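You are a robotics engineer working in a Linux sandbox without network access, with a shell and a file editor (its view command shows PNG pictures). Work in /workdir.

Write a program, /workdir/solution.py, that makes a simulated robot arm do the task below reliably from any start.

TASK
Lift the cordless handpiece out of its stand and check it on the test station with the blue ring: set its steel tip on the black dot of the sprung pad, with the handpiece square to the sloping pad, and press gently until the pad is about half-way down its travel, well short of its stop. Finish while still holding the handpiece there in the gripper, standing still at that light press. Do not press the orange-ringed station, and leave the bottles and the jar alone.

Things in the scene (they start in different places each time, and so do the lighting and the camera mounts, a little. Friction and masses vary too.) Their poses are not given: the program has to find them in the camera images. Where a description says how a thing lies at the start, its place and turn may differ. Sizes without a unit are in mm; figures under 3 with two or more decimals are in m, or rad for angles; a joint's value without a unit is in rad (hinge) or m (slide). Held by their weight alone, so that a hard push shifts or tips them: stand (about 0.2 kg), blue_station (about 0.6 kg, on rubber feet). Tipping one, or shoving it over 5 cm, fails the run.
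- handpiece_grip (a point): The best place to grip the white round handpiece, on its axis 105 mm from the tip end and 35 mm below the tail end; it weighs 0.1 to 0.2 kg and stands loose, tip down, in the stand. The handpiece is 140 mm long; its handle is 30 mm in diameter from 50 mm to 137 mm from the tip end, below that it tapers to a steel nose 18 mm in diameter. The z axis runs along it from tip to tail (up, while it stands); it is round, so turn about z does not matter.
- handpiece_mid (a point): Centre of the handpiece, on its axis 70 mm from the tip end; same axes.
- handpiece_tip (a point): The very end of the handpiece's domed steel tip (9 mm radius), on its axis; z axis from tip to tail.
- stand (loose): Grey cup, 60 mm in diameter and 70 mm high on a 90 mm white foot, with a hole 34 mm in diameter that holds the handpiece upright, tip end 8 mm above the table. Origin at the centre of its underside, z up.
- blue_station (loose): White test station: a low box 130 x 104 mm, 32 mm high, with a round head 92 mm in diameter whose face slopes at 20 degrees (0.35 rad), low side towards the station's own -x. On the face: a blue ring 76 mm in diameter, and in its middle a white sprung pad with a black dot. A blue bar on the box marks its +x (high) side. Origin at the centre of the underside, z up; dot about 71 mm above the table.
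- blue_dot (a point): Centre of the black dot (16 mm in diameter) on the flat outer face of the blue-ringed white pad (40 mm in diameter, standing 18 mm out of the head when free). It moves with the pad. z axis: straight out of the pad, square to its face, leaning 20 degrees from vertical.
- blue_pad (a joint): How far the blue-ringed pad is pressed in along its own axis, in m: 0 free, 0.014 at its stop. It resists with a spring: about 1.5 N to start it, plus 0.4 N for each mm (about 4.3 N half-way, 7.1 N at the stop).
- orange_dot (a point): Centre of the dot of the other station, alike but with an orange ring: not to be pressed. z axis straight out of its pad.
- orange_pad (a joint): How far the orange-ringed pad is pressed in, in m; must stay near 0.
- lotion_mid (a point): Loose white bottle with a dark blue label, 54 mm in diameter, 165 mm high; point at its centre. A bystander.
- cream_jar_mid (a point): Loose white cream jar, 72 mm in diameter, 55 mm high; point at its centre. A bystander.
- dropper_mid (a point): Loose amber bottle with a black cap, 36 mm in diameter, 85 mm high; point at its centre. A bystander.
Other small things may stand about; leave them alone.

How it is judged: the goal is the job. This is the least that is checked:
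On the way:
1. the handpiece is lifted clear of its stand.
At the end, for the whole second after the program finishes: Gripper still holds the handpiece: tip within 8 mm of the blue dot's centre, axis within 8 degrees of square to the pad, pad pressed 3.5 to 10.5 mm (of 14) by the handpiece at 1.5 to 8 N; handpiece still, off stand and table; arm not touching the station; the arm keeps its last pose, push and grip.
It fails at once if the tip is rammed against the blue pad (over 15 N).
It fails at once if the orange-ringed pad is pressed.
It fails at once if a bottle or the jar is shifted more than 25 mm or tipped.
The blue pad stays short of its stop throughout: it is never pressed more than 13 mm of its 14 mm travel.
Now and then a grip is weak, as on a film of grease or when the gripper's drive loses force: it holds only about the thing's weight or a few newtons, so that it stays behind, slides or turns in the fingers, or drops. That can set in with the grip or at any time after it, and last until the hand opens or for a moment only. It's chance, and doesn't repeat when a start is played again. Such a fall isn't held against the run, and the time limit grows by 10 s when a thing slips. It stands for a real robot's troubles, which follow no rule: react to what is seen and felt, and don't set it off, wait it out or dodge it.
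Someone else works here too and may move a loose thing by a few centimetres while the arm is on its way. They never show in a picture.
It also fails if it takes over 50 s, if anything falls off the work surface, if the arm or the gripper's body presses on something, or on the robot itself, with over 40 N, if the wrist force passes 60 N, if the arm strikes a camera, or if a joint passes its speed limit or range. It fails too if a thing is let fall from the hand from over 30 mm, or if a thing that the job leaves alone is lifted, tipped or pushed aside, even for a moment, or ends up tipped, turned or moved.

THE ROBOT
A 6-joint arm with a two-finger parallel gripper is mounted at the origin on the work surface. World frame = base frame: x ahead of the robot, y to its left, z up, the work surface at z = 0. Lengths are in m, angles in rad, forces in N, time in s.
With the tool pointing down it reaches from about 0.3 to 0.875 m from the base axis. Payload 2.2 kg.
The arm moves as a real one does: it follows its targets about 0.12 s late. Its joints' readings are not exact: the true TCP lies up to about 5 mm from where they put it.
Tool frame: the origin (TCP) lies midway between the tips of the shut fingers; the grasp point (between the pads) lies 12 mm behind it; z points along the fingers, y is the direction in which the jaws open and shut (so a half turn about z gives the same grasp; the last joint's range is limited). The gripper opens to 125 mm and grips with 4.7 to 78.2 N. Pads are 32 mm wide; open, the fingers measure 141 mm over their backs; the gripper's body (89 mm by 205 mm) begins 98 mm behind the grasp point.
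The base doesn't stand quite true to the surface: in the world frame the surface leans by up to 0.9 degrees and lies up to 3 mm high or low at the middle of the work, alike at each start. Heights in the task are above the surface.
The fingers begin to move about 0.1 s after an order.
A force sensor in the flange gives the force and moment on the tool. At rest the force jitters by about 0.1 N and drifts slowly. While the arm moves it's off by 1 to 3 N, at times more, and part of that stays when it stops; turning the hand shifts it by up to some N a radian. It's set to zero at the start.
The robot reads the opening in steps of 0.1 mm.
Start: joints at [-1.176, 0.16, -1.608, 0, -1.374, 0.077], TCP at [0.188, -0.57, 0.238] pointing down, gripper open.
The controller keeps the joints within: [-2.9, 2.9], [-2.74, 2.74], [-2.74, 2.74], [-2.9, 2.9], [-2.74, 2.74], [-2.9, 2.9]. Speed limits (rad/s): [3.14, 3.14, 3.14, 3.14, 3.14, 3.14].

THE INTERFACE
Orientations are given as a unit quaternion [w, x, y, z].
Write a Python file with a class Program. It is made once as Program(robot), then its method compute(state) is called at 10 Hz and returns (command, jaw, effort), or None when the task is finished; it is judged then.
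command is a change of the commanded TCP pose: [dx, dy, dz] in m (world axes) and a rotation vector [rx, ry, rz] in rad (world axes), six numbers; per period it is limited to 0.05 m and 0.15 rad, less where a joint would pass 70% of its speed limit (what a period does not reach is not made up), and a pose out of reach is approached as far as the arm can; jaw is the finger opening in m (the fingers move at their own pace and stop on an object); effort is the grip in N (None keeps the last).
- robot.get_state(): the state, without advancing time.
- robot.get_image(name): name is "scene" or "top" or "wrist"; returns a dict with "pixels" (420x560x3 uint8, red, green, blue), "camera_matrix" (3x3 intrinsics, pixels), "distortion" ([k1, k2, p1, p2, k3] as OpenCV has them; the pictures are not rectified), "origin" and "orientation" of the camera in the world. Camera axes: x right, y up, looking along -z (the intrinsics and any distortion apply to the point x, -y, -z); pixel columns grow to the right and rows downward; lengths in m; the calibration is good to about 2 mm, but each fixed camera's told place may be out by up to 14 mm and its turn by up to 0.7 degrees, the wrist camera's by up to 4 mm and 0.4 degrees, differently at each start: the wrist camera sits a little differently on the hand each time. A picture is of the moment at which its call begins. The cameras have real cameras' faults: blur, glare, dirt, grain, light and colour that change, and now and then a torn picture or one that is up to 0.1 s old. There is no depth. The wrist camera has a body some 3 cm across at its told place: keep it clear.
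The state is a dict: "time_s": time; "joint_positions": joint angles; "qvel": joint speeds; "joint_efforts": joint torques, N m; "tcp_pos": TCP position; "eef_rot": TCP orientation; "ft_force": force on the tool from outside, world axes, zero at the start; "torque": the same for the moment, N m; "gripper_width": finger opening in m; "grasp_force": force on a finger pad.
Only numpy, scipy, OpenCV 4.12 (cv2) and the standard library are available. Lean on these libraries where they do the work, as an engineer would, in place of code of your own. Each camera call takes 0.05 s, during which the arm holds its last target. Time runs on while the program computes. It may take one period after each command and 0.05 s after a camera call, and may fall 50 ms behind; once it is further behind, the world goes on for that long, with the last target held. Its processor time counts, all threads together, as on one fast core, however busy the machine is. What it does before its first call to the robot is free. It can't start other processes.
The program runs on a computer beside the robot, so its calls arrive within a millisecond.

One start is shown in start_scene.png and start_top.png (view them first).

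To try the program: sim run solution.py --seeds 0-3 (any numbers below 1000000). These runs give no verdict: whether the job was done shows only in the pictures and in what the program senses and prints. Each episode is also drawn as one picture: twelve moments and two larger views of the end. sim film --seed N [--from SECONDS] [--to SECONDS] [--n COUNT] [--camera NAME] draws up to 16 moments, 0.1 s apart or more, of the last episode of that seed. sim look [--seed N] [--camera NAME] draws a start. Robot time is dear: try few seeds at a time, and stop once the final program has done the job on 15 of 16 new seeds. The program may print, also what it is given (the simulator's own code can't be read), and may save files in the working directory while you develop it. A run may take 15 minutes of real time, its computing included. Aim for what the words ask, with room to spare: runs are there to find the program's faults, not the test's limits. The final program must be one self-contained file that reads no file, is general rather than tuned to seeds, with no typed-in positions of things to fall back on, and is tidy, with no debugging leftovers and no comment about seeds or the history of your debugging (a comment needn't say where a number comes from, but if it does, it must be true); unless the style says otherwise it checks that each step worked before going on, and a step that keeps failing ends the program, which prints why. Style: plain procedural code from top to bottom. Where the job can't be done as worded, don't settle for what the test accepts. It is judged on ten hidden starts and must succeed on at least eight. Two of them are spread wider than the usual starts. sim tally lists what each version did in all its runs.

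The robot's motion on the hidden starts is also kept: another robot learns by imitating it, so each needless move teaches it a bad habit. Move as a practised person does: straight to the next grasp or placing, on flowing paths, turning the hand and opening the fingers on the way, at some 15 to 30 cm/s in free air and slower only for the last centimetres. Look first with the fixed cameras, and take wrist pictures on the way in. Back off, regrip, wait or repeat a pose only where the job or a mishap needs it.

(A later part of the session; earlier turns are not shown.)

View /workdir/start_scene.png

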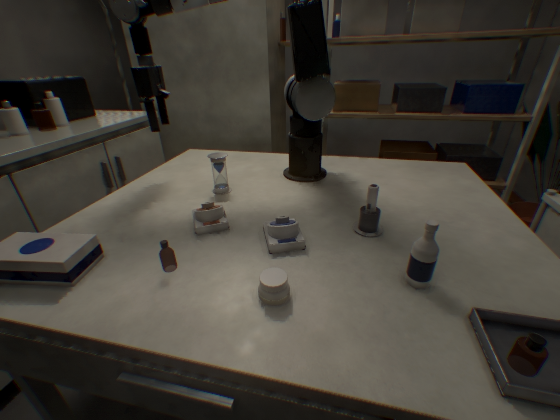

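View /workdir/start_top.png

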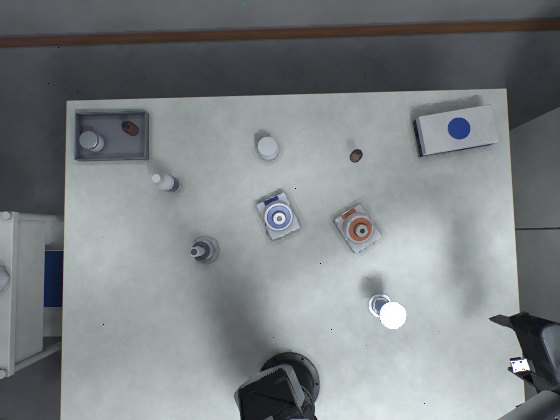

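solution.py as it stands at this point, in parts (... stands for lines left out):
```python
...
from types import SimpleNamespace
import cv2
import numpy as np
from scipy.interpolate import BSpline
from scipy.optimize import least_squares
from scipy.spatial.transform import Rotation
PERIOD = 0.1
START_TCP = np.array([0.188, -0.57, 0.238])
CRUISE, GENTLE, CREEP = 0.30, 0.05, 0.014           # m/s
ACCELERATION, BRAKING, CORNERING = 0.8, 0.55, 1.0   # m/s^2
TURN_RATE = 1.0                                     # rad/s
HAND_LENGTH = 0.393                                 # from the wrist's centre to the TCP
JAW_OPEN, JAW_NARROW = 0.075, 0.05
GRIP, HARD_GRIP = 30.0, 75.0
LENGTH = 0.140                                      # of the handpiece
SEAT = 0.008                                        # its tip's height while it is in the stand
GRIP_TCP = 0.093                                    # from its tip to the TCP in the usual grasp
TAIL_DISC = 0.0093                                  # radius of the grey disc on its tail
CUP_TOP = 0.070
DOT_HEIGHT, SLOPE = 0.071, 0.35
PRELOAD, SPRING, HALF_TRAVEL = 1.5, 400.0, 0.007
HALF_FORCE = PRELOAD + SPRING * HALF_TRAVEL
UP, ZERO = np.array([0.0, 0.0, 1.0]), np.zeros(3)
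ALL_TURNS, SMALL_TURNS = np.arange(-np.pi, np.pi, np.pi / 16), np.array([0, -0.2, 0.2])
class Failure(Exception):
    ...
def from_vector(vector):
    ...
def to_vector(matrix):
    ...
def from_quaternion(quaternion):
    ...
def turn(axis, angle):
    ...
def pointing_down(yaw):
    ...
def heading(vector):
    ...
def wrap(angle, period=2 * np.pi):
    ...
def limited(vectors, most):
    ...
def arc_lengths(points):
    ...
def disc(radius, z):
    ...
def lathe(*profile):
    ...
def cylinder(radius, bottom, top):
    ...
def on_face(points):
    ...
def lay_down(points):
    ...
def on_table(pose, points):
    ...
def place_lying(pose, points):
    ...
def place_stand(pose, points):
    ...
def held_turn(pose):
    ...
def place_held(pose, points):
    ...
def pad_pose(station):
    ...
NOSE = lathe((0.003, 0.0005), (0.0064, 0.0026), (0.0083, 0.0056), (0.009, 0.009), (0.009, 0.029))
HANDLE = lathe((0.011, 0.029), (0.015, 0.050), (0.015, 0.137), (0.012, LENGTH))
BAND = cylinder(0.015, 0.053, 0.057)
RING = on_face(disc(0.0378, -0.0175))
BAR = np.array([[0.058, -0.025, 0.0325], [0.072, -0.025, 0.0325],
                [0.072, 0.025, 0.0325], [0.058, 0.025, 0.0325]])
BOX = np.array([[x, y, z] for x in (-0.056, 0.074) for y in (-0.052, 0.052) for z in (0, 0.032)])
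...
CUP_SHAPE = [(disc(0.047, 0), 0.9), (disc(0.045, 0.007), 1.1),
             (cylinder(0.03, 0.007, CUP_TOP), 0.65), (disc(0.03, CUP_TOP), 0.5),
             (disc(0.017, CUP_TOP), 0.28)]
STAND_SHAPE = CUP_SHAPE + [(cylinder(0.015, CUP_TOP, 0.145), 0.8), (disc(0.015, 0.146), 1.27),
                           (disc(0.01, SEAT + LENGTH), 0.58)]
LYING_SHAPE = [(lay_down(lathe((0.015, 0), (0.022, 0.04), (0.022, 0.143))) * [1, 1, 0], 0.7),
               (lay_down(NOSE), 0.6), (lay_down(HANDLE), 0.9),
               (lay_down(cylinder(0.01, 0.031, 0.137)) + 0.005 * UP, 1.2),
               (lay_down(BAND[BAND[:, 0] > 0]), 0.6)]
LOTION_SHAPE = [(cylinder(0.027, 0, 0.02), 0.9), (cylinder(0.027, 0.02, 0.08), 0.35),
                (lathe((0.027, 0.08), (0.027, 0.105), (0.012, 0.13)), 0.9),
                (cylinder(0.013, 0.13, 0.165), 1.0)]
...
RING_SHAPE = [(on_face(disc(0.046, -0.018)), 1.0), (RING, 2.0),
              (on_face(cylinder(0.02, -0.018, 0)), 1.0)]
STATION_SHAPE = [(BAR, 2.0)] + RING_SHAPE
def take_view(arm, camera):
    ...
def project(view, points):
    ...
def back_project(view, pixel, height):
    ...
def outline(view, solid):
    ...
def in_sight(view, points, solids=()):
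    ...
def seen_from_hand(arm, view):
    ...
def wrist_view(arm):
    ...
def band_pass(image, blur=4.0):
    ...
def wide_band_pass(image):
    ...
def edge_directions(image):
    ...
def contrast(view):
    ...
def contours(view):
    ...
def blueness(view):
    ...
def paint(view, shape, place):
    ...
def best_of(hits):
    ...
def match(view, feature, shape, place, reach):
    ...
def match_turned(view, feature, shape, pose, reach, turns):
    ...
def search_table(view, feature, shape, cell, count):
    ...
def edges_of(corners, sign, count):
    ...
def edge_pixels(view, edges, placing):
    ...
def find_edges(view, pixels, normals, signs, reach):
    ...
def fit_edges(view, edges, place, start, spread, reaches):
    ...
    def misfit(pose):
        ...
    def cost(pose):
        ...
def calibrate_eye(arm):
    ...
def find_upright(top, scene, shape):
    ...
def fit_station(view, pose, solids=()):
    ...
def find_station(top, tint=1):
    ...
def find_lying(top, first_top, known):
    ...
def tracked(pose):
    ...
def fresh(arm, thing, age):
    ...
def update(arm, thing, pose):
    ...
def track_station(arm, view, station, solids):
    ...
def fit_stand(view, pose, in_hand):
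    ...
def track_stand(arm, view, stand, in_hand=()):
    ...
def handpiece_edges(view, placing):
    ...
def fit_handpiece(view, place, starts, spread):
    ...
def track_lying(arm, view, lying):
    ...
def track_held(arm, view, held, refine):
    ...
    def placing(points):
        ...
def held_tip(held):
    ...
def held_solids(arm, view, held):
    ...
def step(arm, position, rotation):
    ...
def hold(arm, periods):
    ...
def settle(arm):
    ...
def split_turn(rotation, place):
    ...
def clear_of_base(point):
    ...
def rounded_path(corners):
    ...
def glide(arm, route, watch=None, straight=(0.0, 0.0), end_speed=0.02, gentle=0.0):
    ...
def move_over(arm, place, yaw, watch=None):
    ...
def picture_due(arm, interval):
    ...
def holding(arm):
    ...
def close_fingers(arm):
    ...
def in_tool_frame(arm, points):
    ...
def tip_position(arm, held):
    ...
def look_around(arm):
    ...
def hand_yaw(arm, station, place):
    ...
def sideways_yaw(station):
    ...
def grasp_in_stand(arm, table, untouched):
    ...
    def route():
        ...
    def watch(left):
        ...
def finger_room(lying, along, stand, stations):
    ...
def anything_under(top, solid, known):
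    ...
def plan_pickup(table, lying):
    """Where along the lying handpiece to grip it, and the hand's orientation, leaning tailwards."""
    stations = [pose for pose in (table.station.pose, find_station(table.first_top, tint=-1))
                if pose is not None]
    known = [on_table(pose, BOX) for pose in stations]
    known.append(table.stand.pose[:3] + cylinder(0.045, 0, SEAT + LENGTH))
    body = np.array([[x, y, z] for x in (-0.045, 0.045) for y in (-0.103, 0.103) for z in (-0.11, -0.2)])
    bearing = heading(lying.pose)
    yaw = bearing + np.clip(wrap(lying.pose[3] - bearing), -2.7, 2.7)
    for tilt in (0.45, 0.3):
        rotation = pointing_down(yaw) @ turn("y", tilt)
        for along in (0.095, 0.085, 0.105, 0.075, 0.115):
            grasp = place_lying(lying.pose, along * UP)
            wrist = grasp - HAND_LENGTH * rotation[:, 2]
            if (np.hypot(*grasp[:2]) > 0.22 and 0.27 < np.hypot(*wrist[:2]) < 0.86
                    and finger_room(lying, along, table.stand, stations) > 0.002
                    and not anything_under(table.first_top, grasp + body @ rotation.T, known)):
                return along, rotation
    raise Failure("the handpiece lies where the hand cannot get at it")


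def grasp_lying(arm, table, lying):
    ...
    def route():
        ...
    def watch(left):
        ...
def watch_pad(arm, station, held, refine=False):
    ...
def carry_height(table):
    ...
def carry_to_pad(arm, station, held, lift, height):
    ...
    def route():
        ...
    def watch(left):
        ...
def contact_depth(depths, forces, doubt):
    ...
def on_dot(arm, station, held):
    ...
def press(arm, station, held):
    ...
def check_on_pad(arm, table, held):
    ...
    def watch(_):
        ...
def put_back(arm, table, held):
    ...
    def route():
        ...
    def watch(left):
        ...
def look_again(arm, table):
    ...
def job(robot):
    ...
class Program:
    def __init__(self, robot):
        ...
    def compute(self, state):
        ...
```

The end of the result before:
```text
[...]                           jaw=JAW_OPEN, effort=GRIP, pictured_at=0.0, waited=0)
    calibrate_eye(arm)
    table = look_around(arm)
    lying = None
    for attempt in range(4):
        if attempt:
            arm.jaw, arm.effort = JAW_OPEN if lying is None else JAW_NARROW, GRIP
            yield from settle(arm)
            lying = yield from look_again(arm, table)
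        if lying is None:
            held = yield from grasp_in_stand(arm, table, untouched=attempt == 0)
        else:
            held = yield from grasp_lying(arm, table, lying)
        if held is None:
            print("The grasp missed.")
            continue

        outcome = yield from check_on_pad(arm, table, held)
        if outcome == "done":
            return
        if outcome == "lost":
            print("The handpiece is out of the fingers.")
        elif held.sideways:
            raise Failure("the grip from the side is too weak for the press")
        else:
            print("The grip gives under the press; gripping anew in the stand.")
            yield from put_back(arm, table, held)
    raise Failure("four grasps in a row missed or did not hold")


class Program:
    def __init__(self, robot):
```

```bash
cd /workdir && sed -n 1098,1115p solution.py; awk 'length>102{print FILENAME": "FNR": "length}' solution.py; python3 - <<'E'
import ast,re
src=open('solution.py').read()
t=ast.parse(src)
names=set()
for n in t.body:
    if isinstance(n,(ast.FunctionDef,ast.ClassDef)): names.add(n.name)
    if isinstance(n,ast.Assign):
        for x in ast.walk(n.targets[0]):
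            if isinstance(x,ast.Name): names.add(x.id)
for k in sorted(names):
    if len(re.findall(r'\b'+k+r'\b',src))<2: print('unused',k)
for f in ast.walk(t):
    if isinstance(f,ast.FunctionDef):
        st={x.id for x in ast.walk(f) if isinstance(x,ast.Name) and isinstance(x.ctx,ast.Store)}|{a.arg for a in f.args.args}
        ld={x.id for x in ast.walk(f) if isinstance(x,ast.Name) and isinstance(x.ctx,ast.Load)}
        if st-ld-{'_'}: print(f.name,st-ld-{'_'})
E
grep -n -i "seed\|debug\|todo" solution.py
```

```bash
cd /workdir && sim tally | tail -40
```

```text

class Program:
    def __init__(self, robot):
        self.job, self.started = job(robot), False

    def compute(self, state):
        try:
            order = self.job.send(state if self.started else None)
        except StopIteration:
            return None
        except Failure as failure:
            print("Giving up:", failure)
            return None
        self.started = True
        return order
solution.py: 821: 105
unused Program
```

```text
versions 1-9: 72 runs
version 10, dev/run.py: 1 runs, on seeds 21; peak wrist force 5 N, highest fall 0 mm, largest shift of a thing to be left alone 0 mm
version 11, dev/run.py: 1 runs, on seeds 22; peak wrist force 5 N, highest fall 0 mm, largest shift of a thing to be left alone 0 mm
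version 12, dev/run.py: 1 runs, on seeds 26; peak wrist force 5 N, highest fall 102 mm, largest shift of a thing to be left alone 0 mm
version 13, dev/run.py: 4 runs, on seeds 22,25-26,29; peak wrist force 5 N, highest fall 112 mm, largest shift of a thing to be left alone 0 mm
version 14, dev/run.py: 4 runs, on seeds 5,17,21,26; peak wrist force 5 N, highest fall 117 mm, largest shift of a thing to be left alone 0 mm
version 15, dev/run.py: 1 runs, on seeds 30; peak wrist force 5 N, highest fall 0 mm, largest shift of a thing to be left alone 0 mm
version 16, dev/run.py: 1 runs, on seeds 31; peak wrist force 7 N, highest fall 0 mm, largest shift of a thing to be left alone 0 mm
version 17, dev/run.py: 2 runs, on seeds 32-33; peak wrist force 5 N, highest fall 0 mm, largest shift of a thing to be left alone 0 mm
version 18, dev/run.py: 4 runs, on seeds 21,34-36; peak wrist force 40 N, highest fall 111 mm, largest shift of a thing to be left alone 7 mm
version 19, dev/run.py: 4 runs, on seeds 5,21,35-36; peak wrist force 6 N, highest fall 114 mm, largest shift of a thing to be left alone 0 mm
version 20, dev/run.py: 2 runs, on seeds 32,37; peak wrist force 5 N, highest fall 2 mm, largest shift of a thing to be left alone 0 mm
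version 21, dev/run.py: 4 runs, on seeds 38-41; peak wrist force 6 N, highest fall 0 mm, largest shift of a thing to be left alone 0 mm
The program as it stands hasn't run.
```

```bash
cd /workdir && python3 - <<'E'
s=open('solution.py').read()
old="""    body = np.array([[x, y, z] for x in (-0.045, 0.045) for y in (-0.103, 0.103) for z in (-0.11, -0.2)])
"""
new="""    body = np.array([[x, y, z] for x in (-0.045, 0.045) for y in (-0.103, 0.103)
                     for z in (-0.11, -0.2)])
"""
assert old in s
open('solution.py','w').write(s.replace(old,new))
E
sim run solution.py --seeds 100-107 2>&1 | tee dev/final_a.log
```

```text
seed 100: ran (9.47 s, 0.23 s of it while the program computed)
  peaks (forces smoothed over 0.04 s; joint_speed as a share of its limit): {'wrist_N': 3.91, 'joint_speed': 0.21}
  printed:
    Holding the pad pressed about 6.4 mm at 3.8 N.
seed 101: ran (9.26 s, 0.26 s of it while the program computed)
  peaks (forces smoothed over 0.04 s; joint_speed as a share of its limit): {'wrist_N': 6.29, 'joint_speed': 0.32}
  printed:
    Holding the pad pressed about 6.3 mm at 3.7 N.
seed 102: ran (9.77 s, 0.22 s of it while the program computed)
  peaks (forces smoothed over 0.04 s; joint_speed as a share of its limit): {'wrist_N': 4.34, 'joint_speed': 0.28}; upsets: ['blue_station was moved 26 mm at 5.5 s']
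  printed:
    Holding the pad pressed about 6.3 mm at 3.6 N.
seed 103: ran (10.49 s, 0.24 s of it while the program computed)
  peaks (forces smoothed over 0.04 s; joint_speed as a share of its limit): {'wrist_N': 4.67, 'joint_speed': 0.34}; upsets: ['blue_station was moved 18 mm at 5.9 s']
  printed:
    Holding the pad pressed about 6.6 mm at 3.9 N.
seed 104: ran (11.62 s, 0.22 s of it while the program computed)
  peaks (forces smoothed over 0.04 s; joint_speed as a share of its limit): {'wrist_N': 5.09, 'joint_speed': 0.33}
  printed:
    Holding the pad pressed about 6.3 mm at 3.7 N.
seed 105: ran (9.79 s, 0.29 s of it while the program computed)
  peaks (forces smoothed over 0.04 s; joint_speed as a share of its limit): {'wrist_N': 5.62, 'joint_speed': 0.27}; upsets: ['blue_station was moved 29 mm at 3.5 s']
  printed:
    Holding the pad pressed about 6.7 mm at 4.0 N.
seed 106: ran (9.89 s, 0.19 s of it while the program computed)
  peaks (forces smoothed over 0.04 s; joint_speed as a share of its limit): {'wrist_N': 5.09, 'joint_speed': 0.34}
  printed:
    Holding the pad pressed about 6.7 mm at 4.0 N.
seed 107: ran (8.9 s, 0.25 s of it while the program computed)
  peaks (forces smoothed over 0.04 s; joint_speed as a share of its limit): {'wrist_N': 3.97, 'joint_speed': 0.2}
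  printed:
    Holding the pad pressed about 7.1 mm at 4.4 N.
seed 100 drawn, picture: /workdir/pics/film_109_100.png
seed 101 drawn, picture: /workdir/pics/film_109_101.png
seed 102 drawn, picture: /workdir/pics/film_109_102.png
seed 103 drawn, picture: /workdir/pics/film_109_103.png
seed 104 drawn, picture: /workdir/pics/film_109_104.png
seed 105 drawn, picture: /workdir/pics/film_109_105.png
seed 106 drawn, picture: /workdir/pics/film_109_106.png
seed 107 drawn, picture: /workdir/pics/film_109_107.png
8 run
```

View /workdir/pics/film_109_104.png

View /workdir/pics/film_109_103.png

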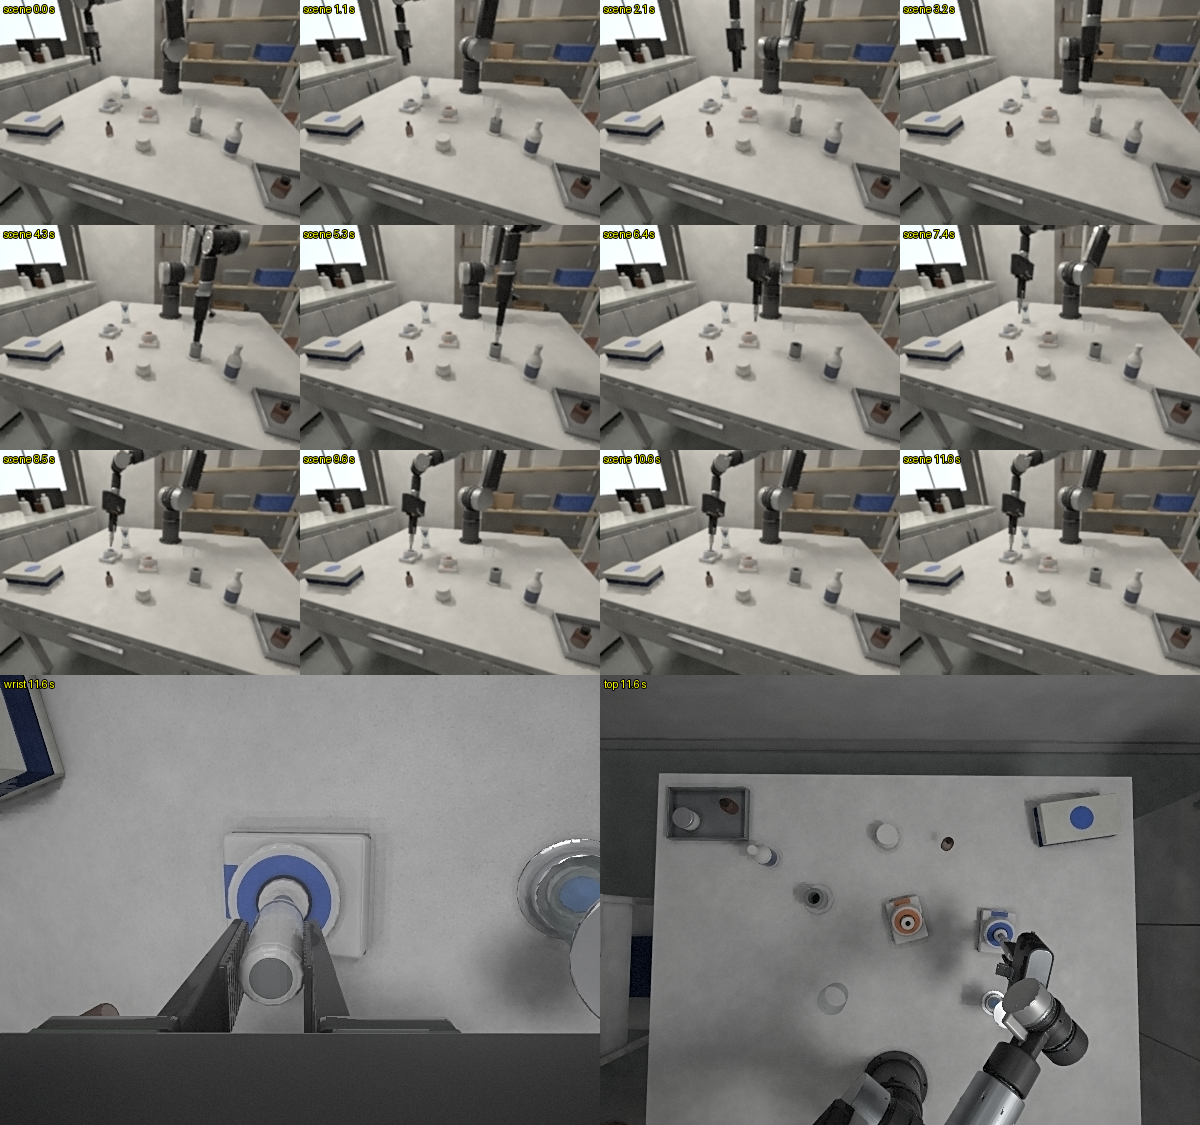

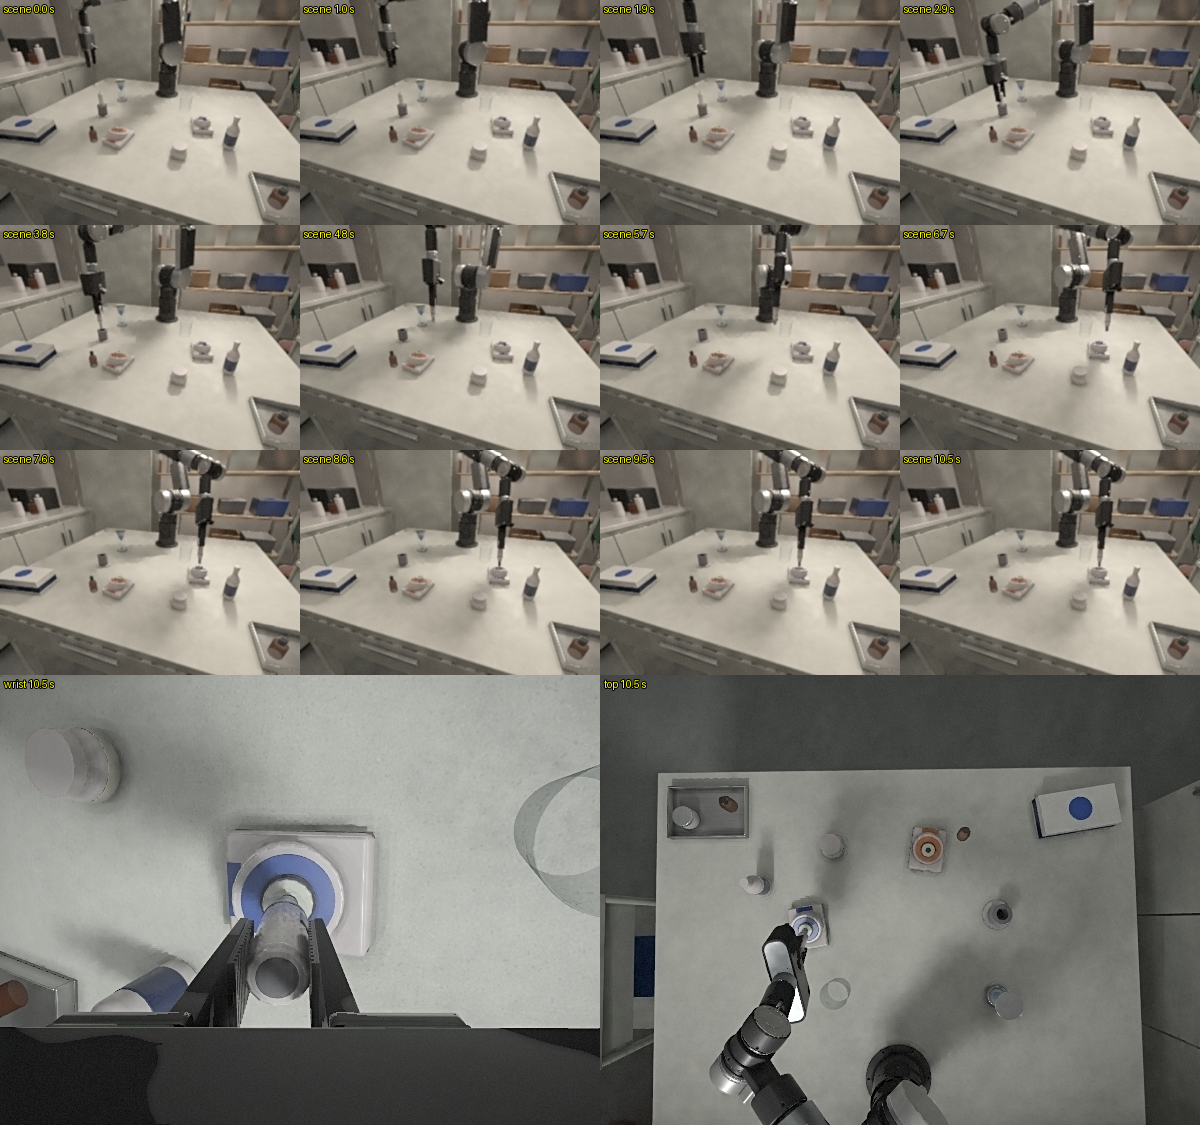

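```bash
cd /workdir && sim run solution.py --seeds 108-115 2>&1 | tee dev/final_b.log
```

```text
seed 108: ran (8.49 s, 0.24 s of it while the program computed)
  peaks (forces smoothed over 0.04 s; joint_speed as a share of its limit): {'wrist_N': 4.03, 'joint_speed': 0.19}; upsets: ['blue_station was moved 27 mm at 2.8 s']
  printed:
    Holding the pad pressed about 7.2 mm at 4.5 N.
seed 109: ran (10.0 s, 0.25 s of it while the program computed)
  peaks (forces smoothed over 0.04 s; joint_speed as a share of its limit): {'wrist_N': 5.35, 'joint_speed': 0.31}
  printed:
    Holding the pad pressed about 6.4 mm at 3.8 N.
seed 110: ran (10.39 s, 0.24 s of it while the program computed)
  peaks (forces smoothed over 0.04 s; joint_speed as a share of its limit): {'wrist_N': 4.64, 'joint_speed': 0.23}
  printed:
    Holding the pad pressed about 6.4 mm at 3.9 N.
seed 111: ran (9.85 s, 0.25 s of it while the program computed)
  peaks (forces smoothed over 0.04 s; joint_speed as a share of its limit): {'wrist_N': 5.2, 'joint_speed': 0.37}
  printed:
    Holding the pad pressed about 7.4 mm at 4.7 N.
seed 112: ran (11.78 s, 0.18 s of it while the program computed)
  peaks (forces smoothed over 0.04 s; joint_speed as a share of its limit): {'wrist_N': 4.65, 'joint_speed': 0.36}
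  printed:
    Holding the pad pressed about 6.5 mm at 3.8 N.
seed 113: ran (21.37 s, 0.87 s of it while the program computed)
  peaks (forces smoothed over 0.04 s; joint_speed as a share of its limit): {'wrist_N': 5.26, 'joint_speed': 0.33}
  printed:
    The handpiece slipped in the fingers; squeezing harder.
    The handpiece is out of the fingers.
    Holding the pad pressed about 6.8 mm at 4.1 N.
seed 114: ran (9.52 s, 0.23 s of it while the program computed)
  peaks (forces smoothed over 0.04 s; joint_speed as a share of its limit): {'wrist_N': 5.95, 'joint_speed': 0.41}
  printed:
    Holding the pad pressed about 6.1 mm at 3.5 N.
seed 115: ran (9.77 s, 0.27 s of it while the program computed)
  peaks (forces smoothed over 0.04 s; joint_speed as a share of its limit): {'wrist_N': 4.56, 'joint_speed': 0.33}
  printed:
    Holding the pad pressed about 6.2 mm at 3.5 N.
seed 108 drawn, picture: /workdir/pics/film_117_108.png
seed 109 drawn, picture: /workdir/pics/film_117_109.png
seed 110 drawn, picture: /workdir/pics/film_117_110.png
seed 111 drawn, picture: /workdir/pics/film_117_111.png
seed 112 drawn, picture: /workdir/pics/film_117_112.png
seed 113 drawn, picture: /workdir/pics/film_117_113.png
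seed 114 drawn, picture: /workdir/pics/film_117_114.png
seed 115 drawn, picture: /workdir/pics/film_117_115.png
8 run
```

View /workdir/pics/film_117_113.png

```bash
cd /workdir && python3 - <<'E'
import cv2,numpy as np
t=[]
for s in range(100,116):
    im=cv2.imread(f'pics/film_{109 if s<108 else 117}_{s}.png')
    c=im[800:1030,160:400].copy()
    c=cv2.resize(c,None,fx=1.3,fy=1.3,interpolation=cv2.INTER_CUBIC)
    cv2.putText(c,str(s),(4,18),0,0.6,(0,255,255),2)
    t.append(c)
cv2.imwrite('dev/ends.png',np.vstack([np.hstack(t[i:i+4]) for i in range(0,16,4)]))
E
sim tally | tail -3
```

View /workdir/dev/ends.png

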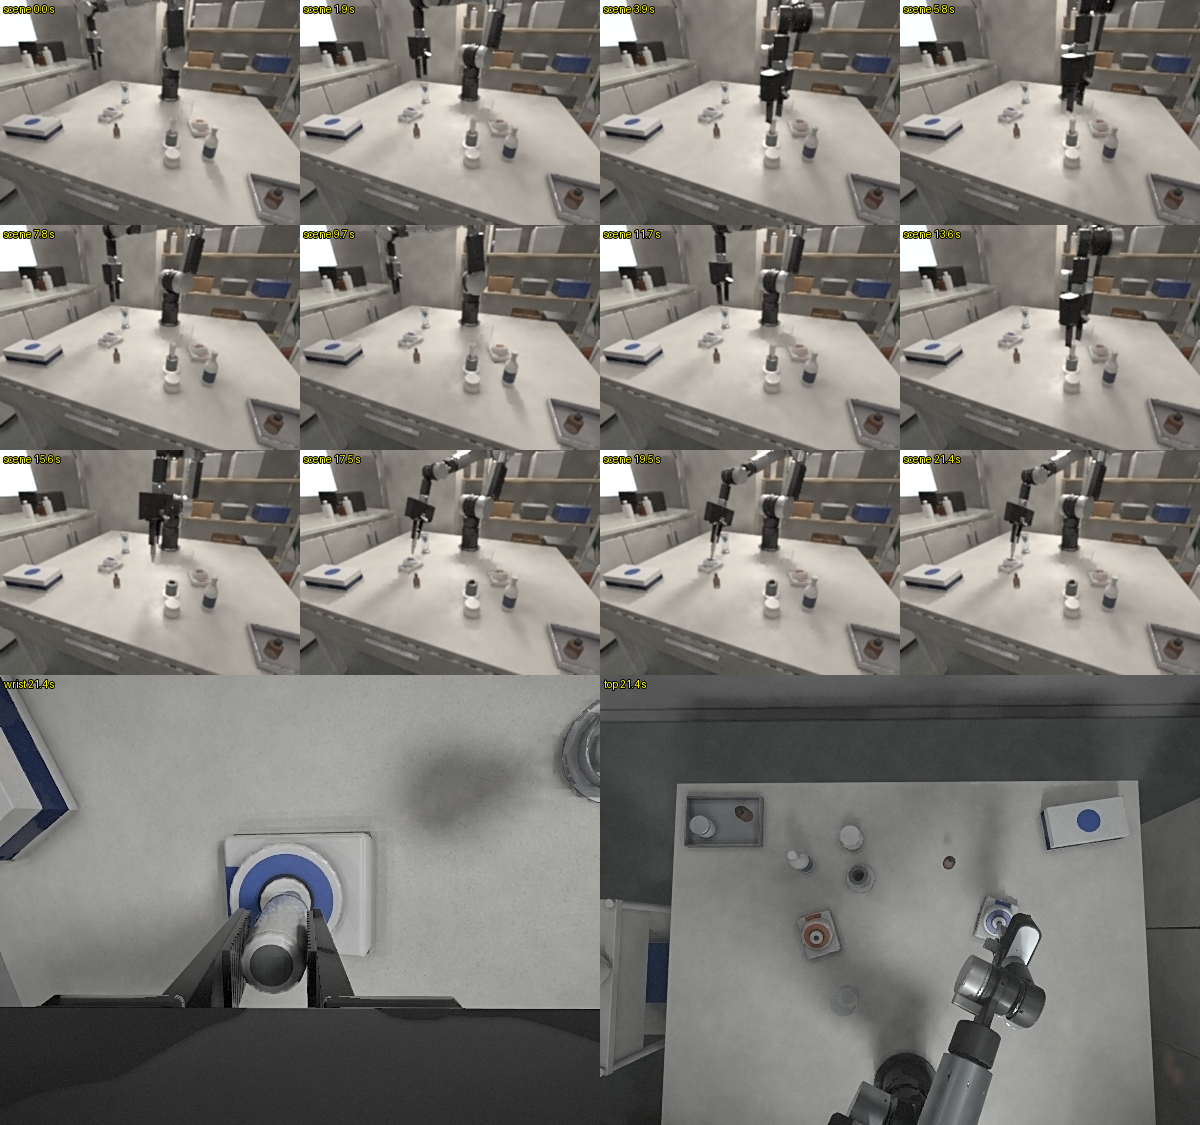

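```text
version 20, dev/run.py: 2 runs, on seeds 32,37; peak wrist force 5 N, highest fall 2 mm, largest shift of a thing to be left alone 0 mm
version 21, dev/run.py: 4 runs, on seeds 38-41; peak wrist force 6 N, highest fall 0 mm, largest shift of a thing to be left alone 0 mm
version 22, solution.py as it stands: 16 runs, on seeds 100-115; peak wrist force 6 N, highest fall 0 mm, largest shift of a thing to be left alone 0 mm
```

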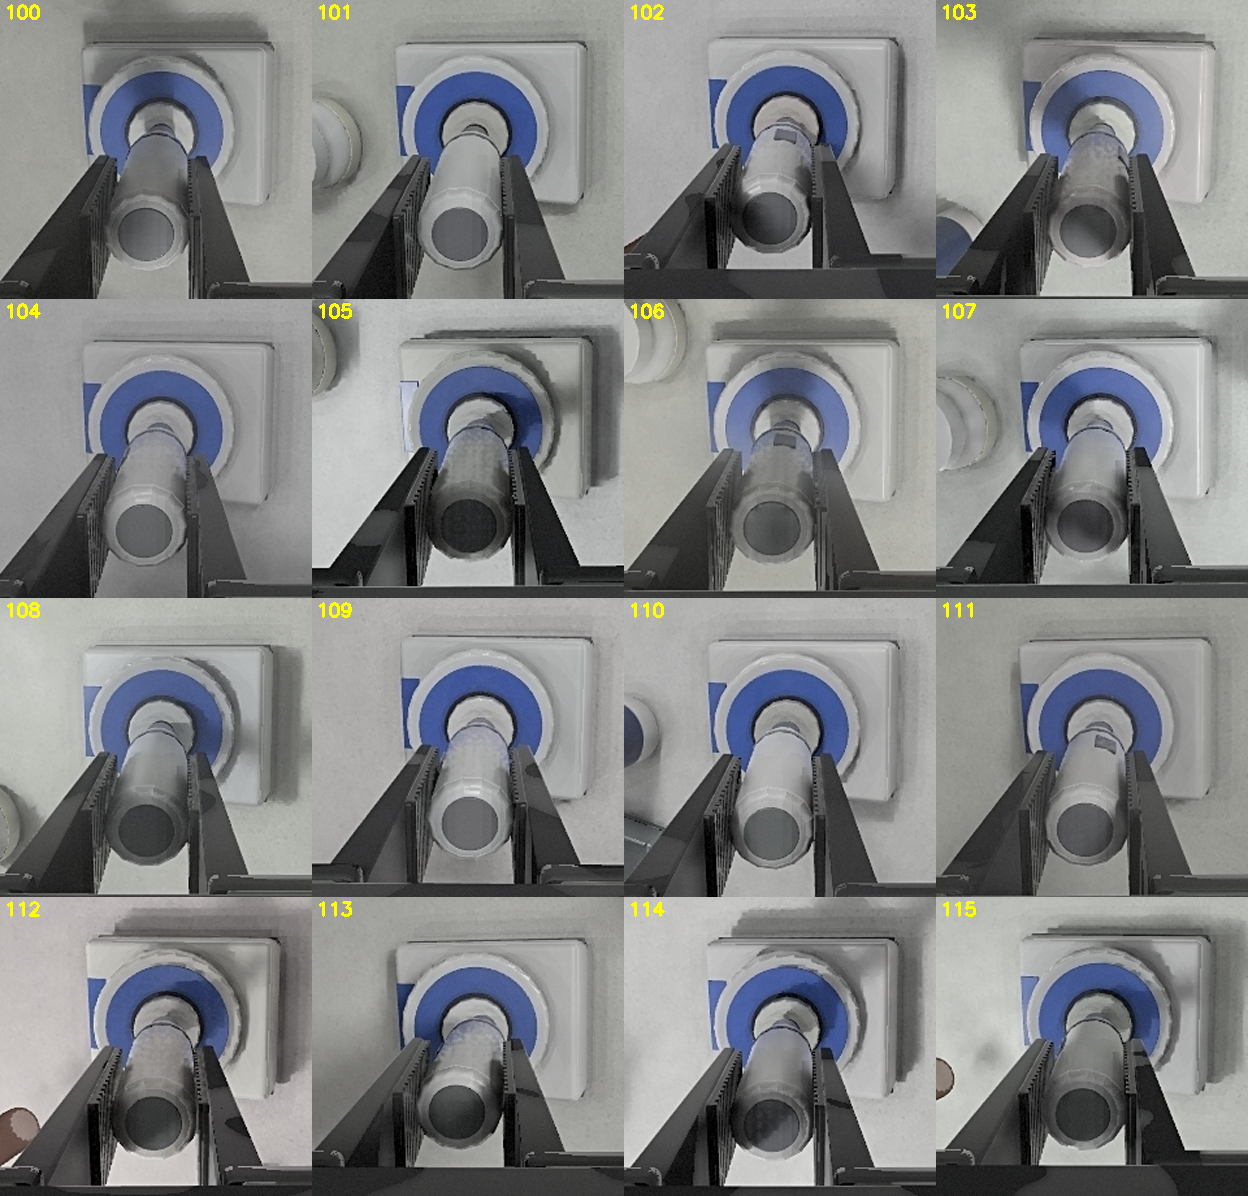

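```bash
cd /workdir && sim film --seed 113 --from 3.9 --to 6.2 --n 12 --camera wrist
```

```text
picture: /workdir/pics/part_1_113.png
```

View /workdir/pics/part_1_113.png

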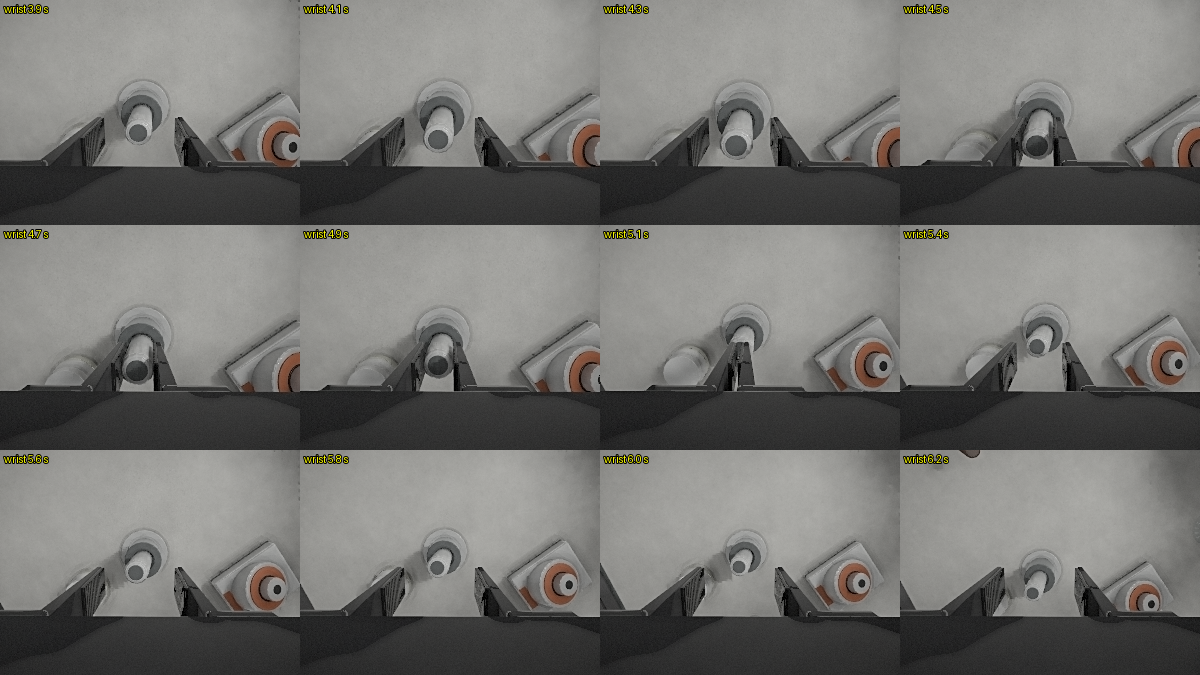

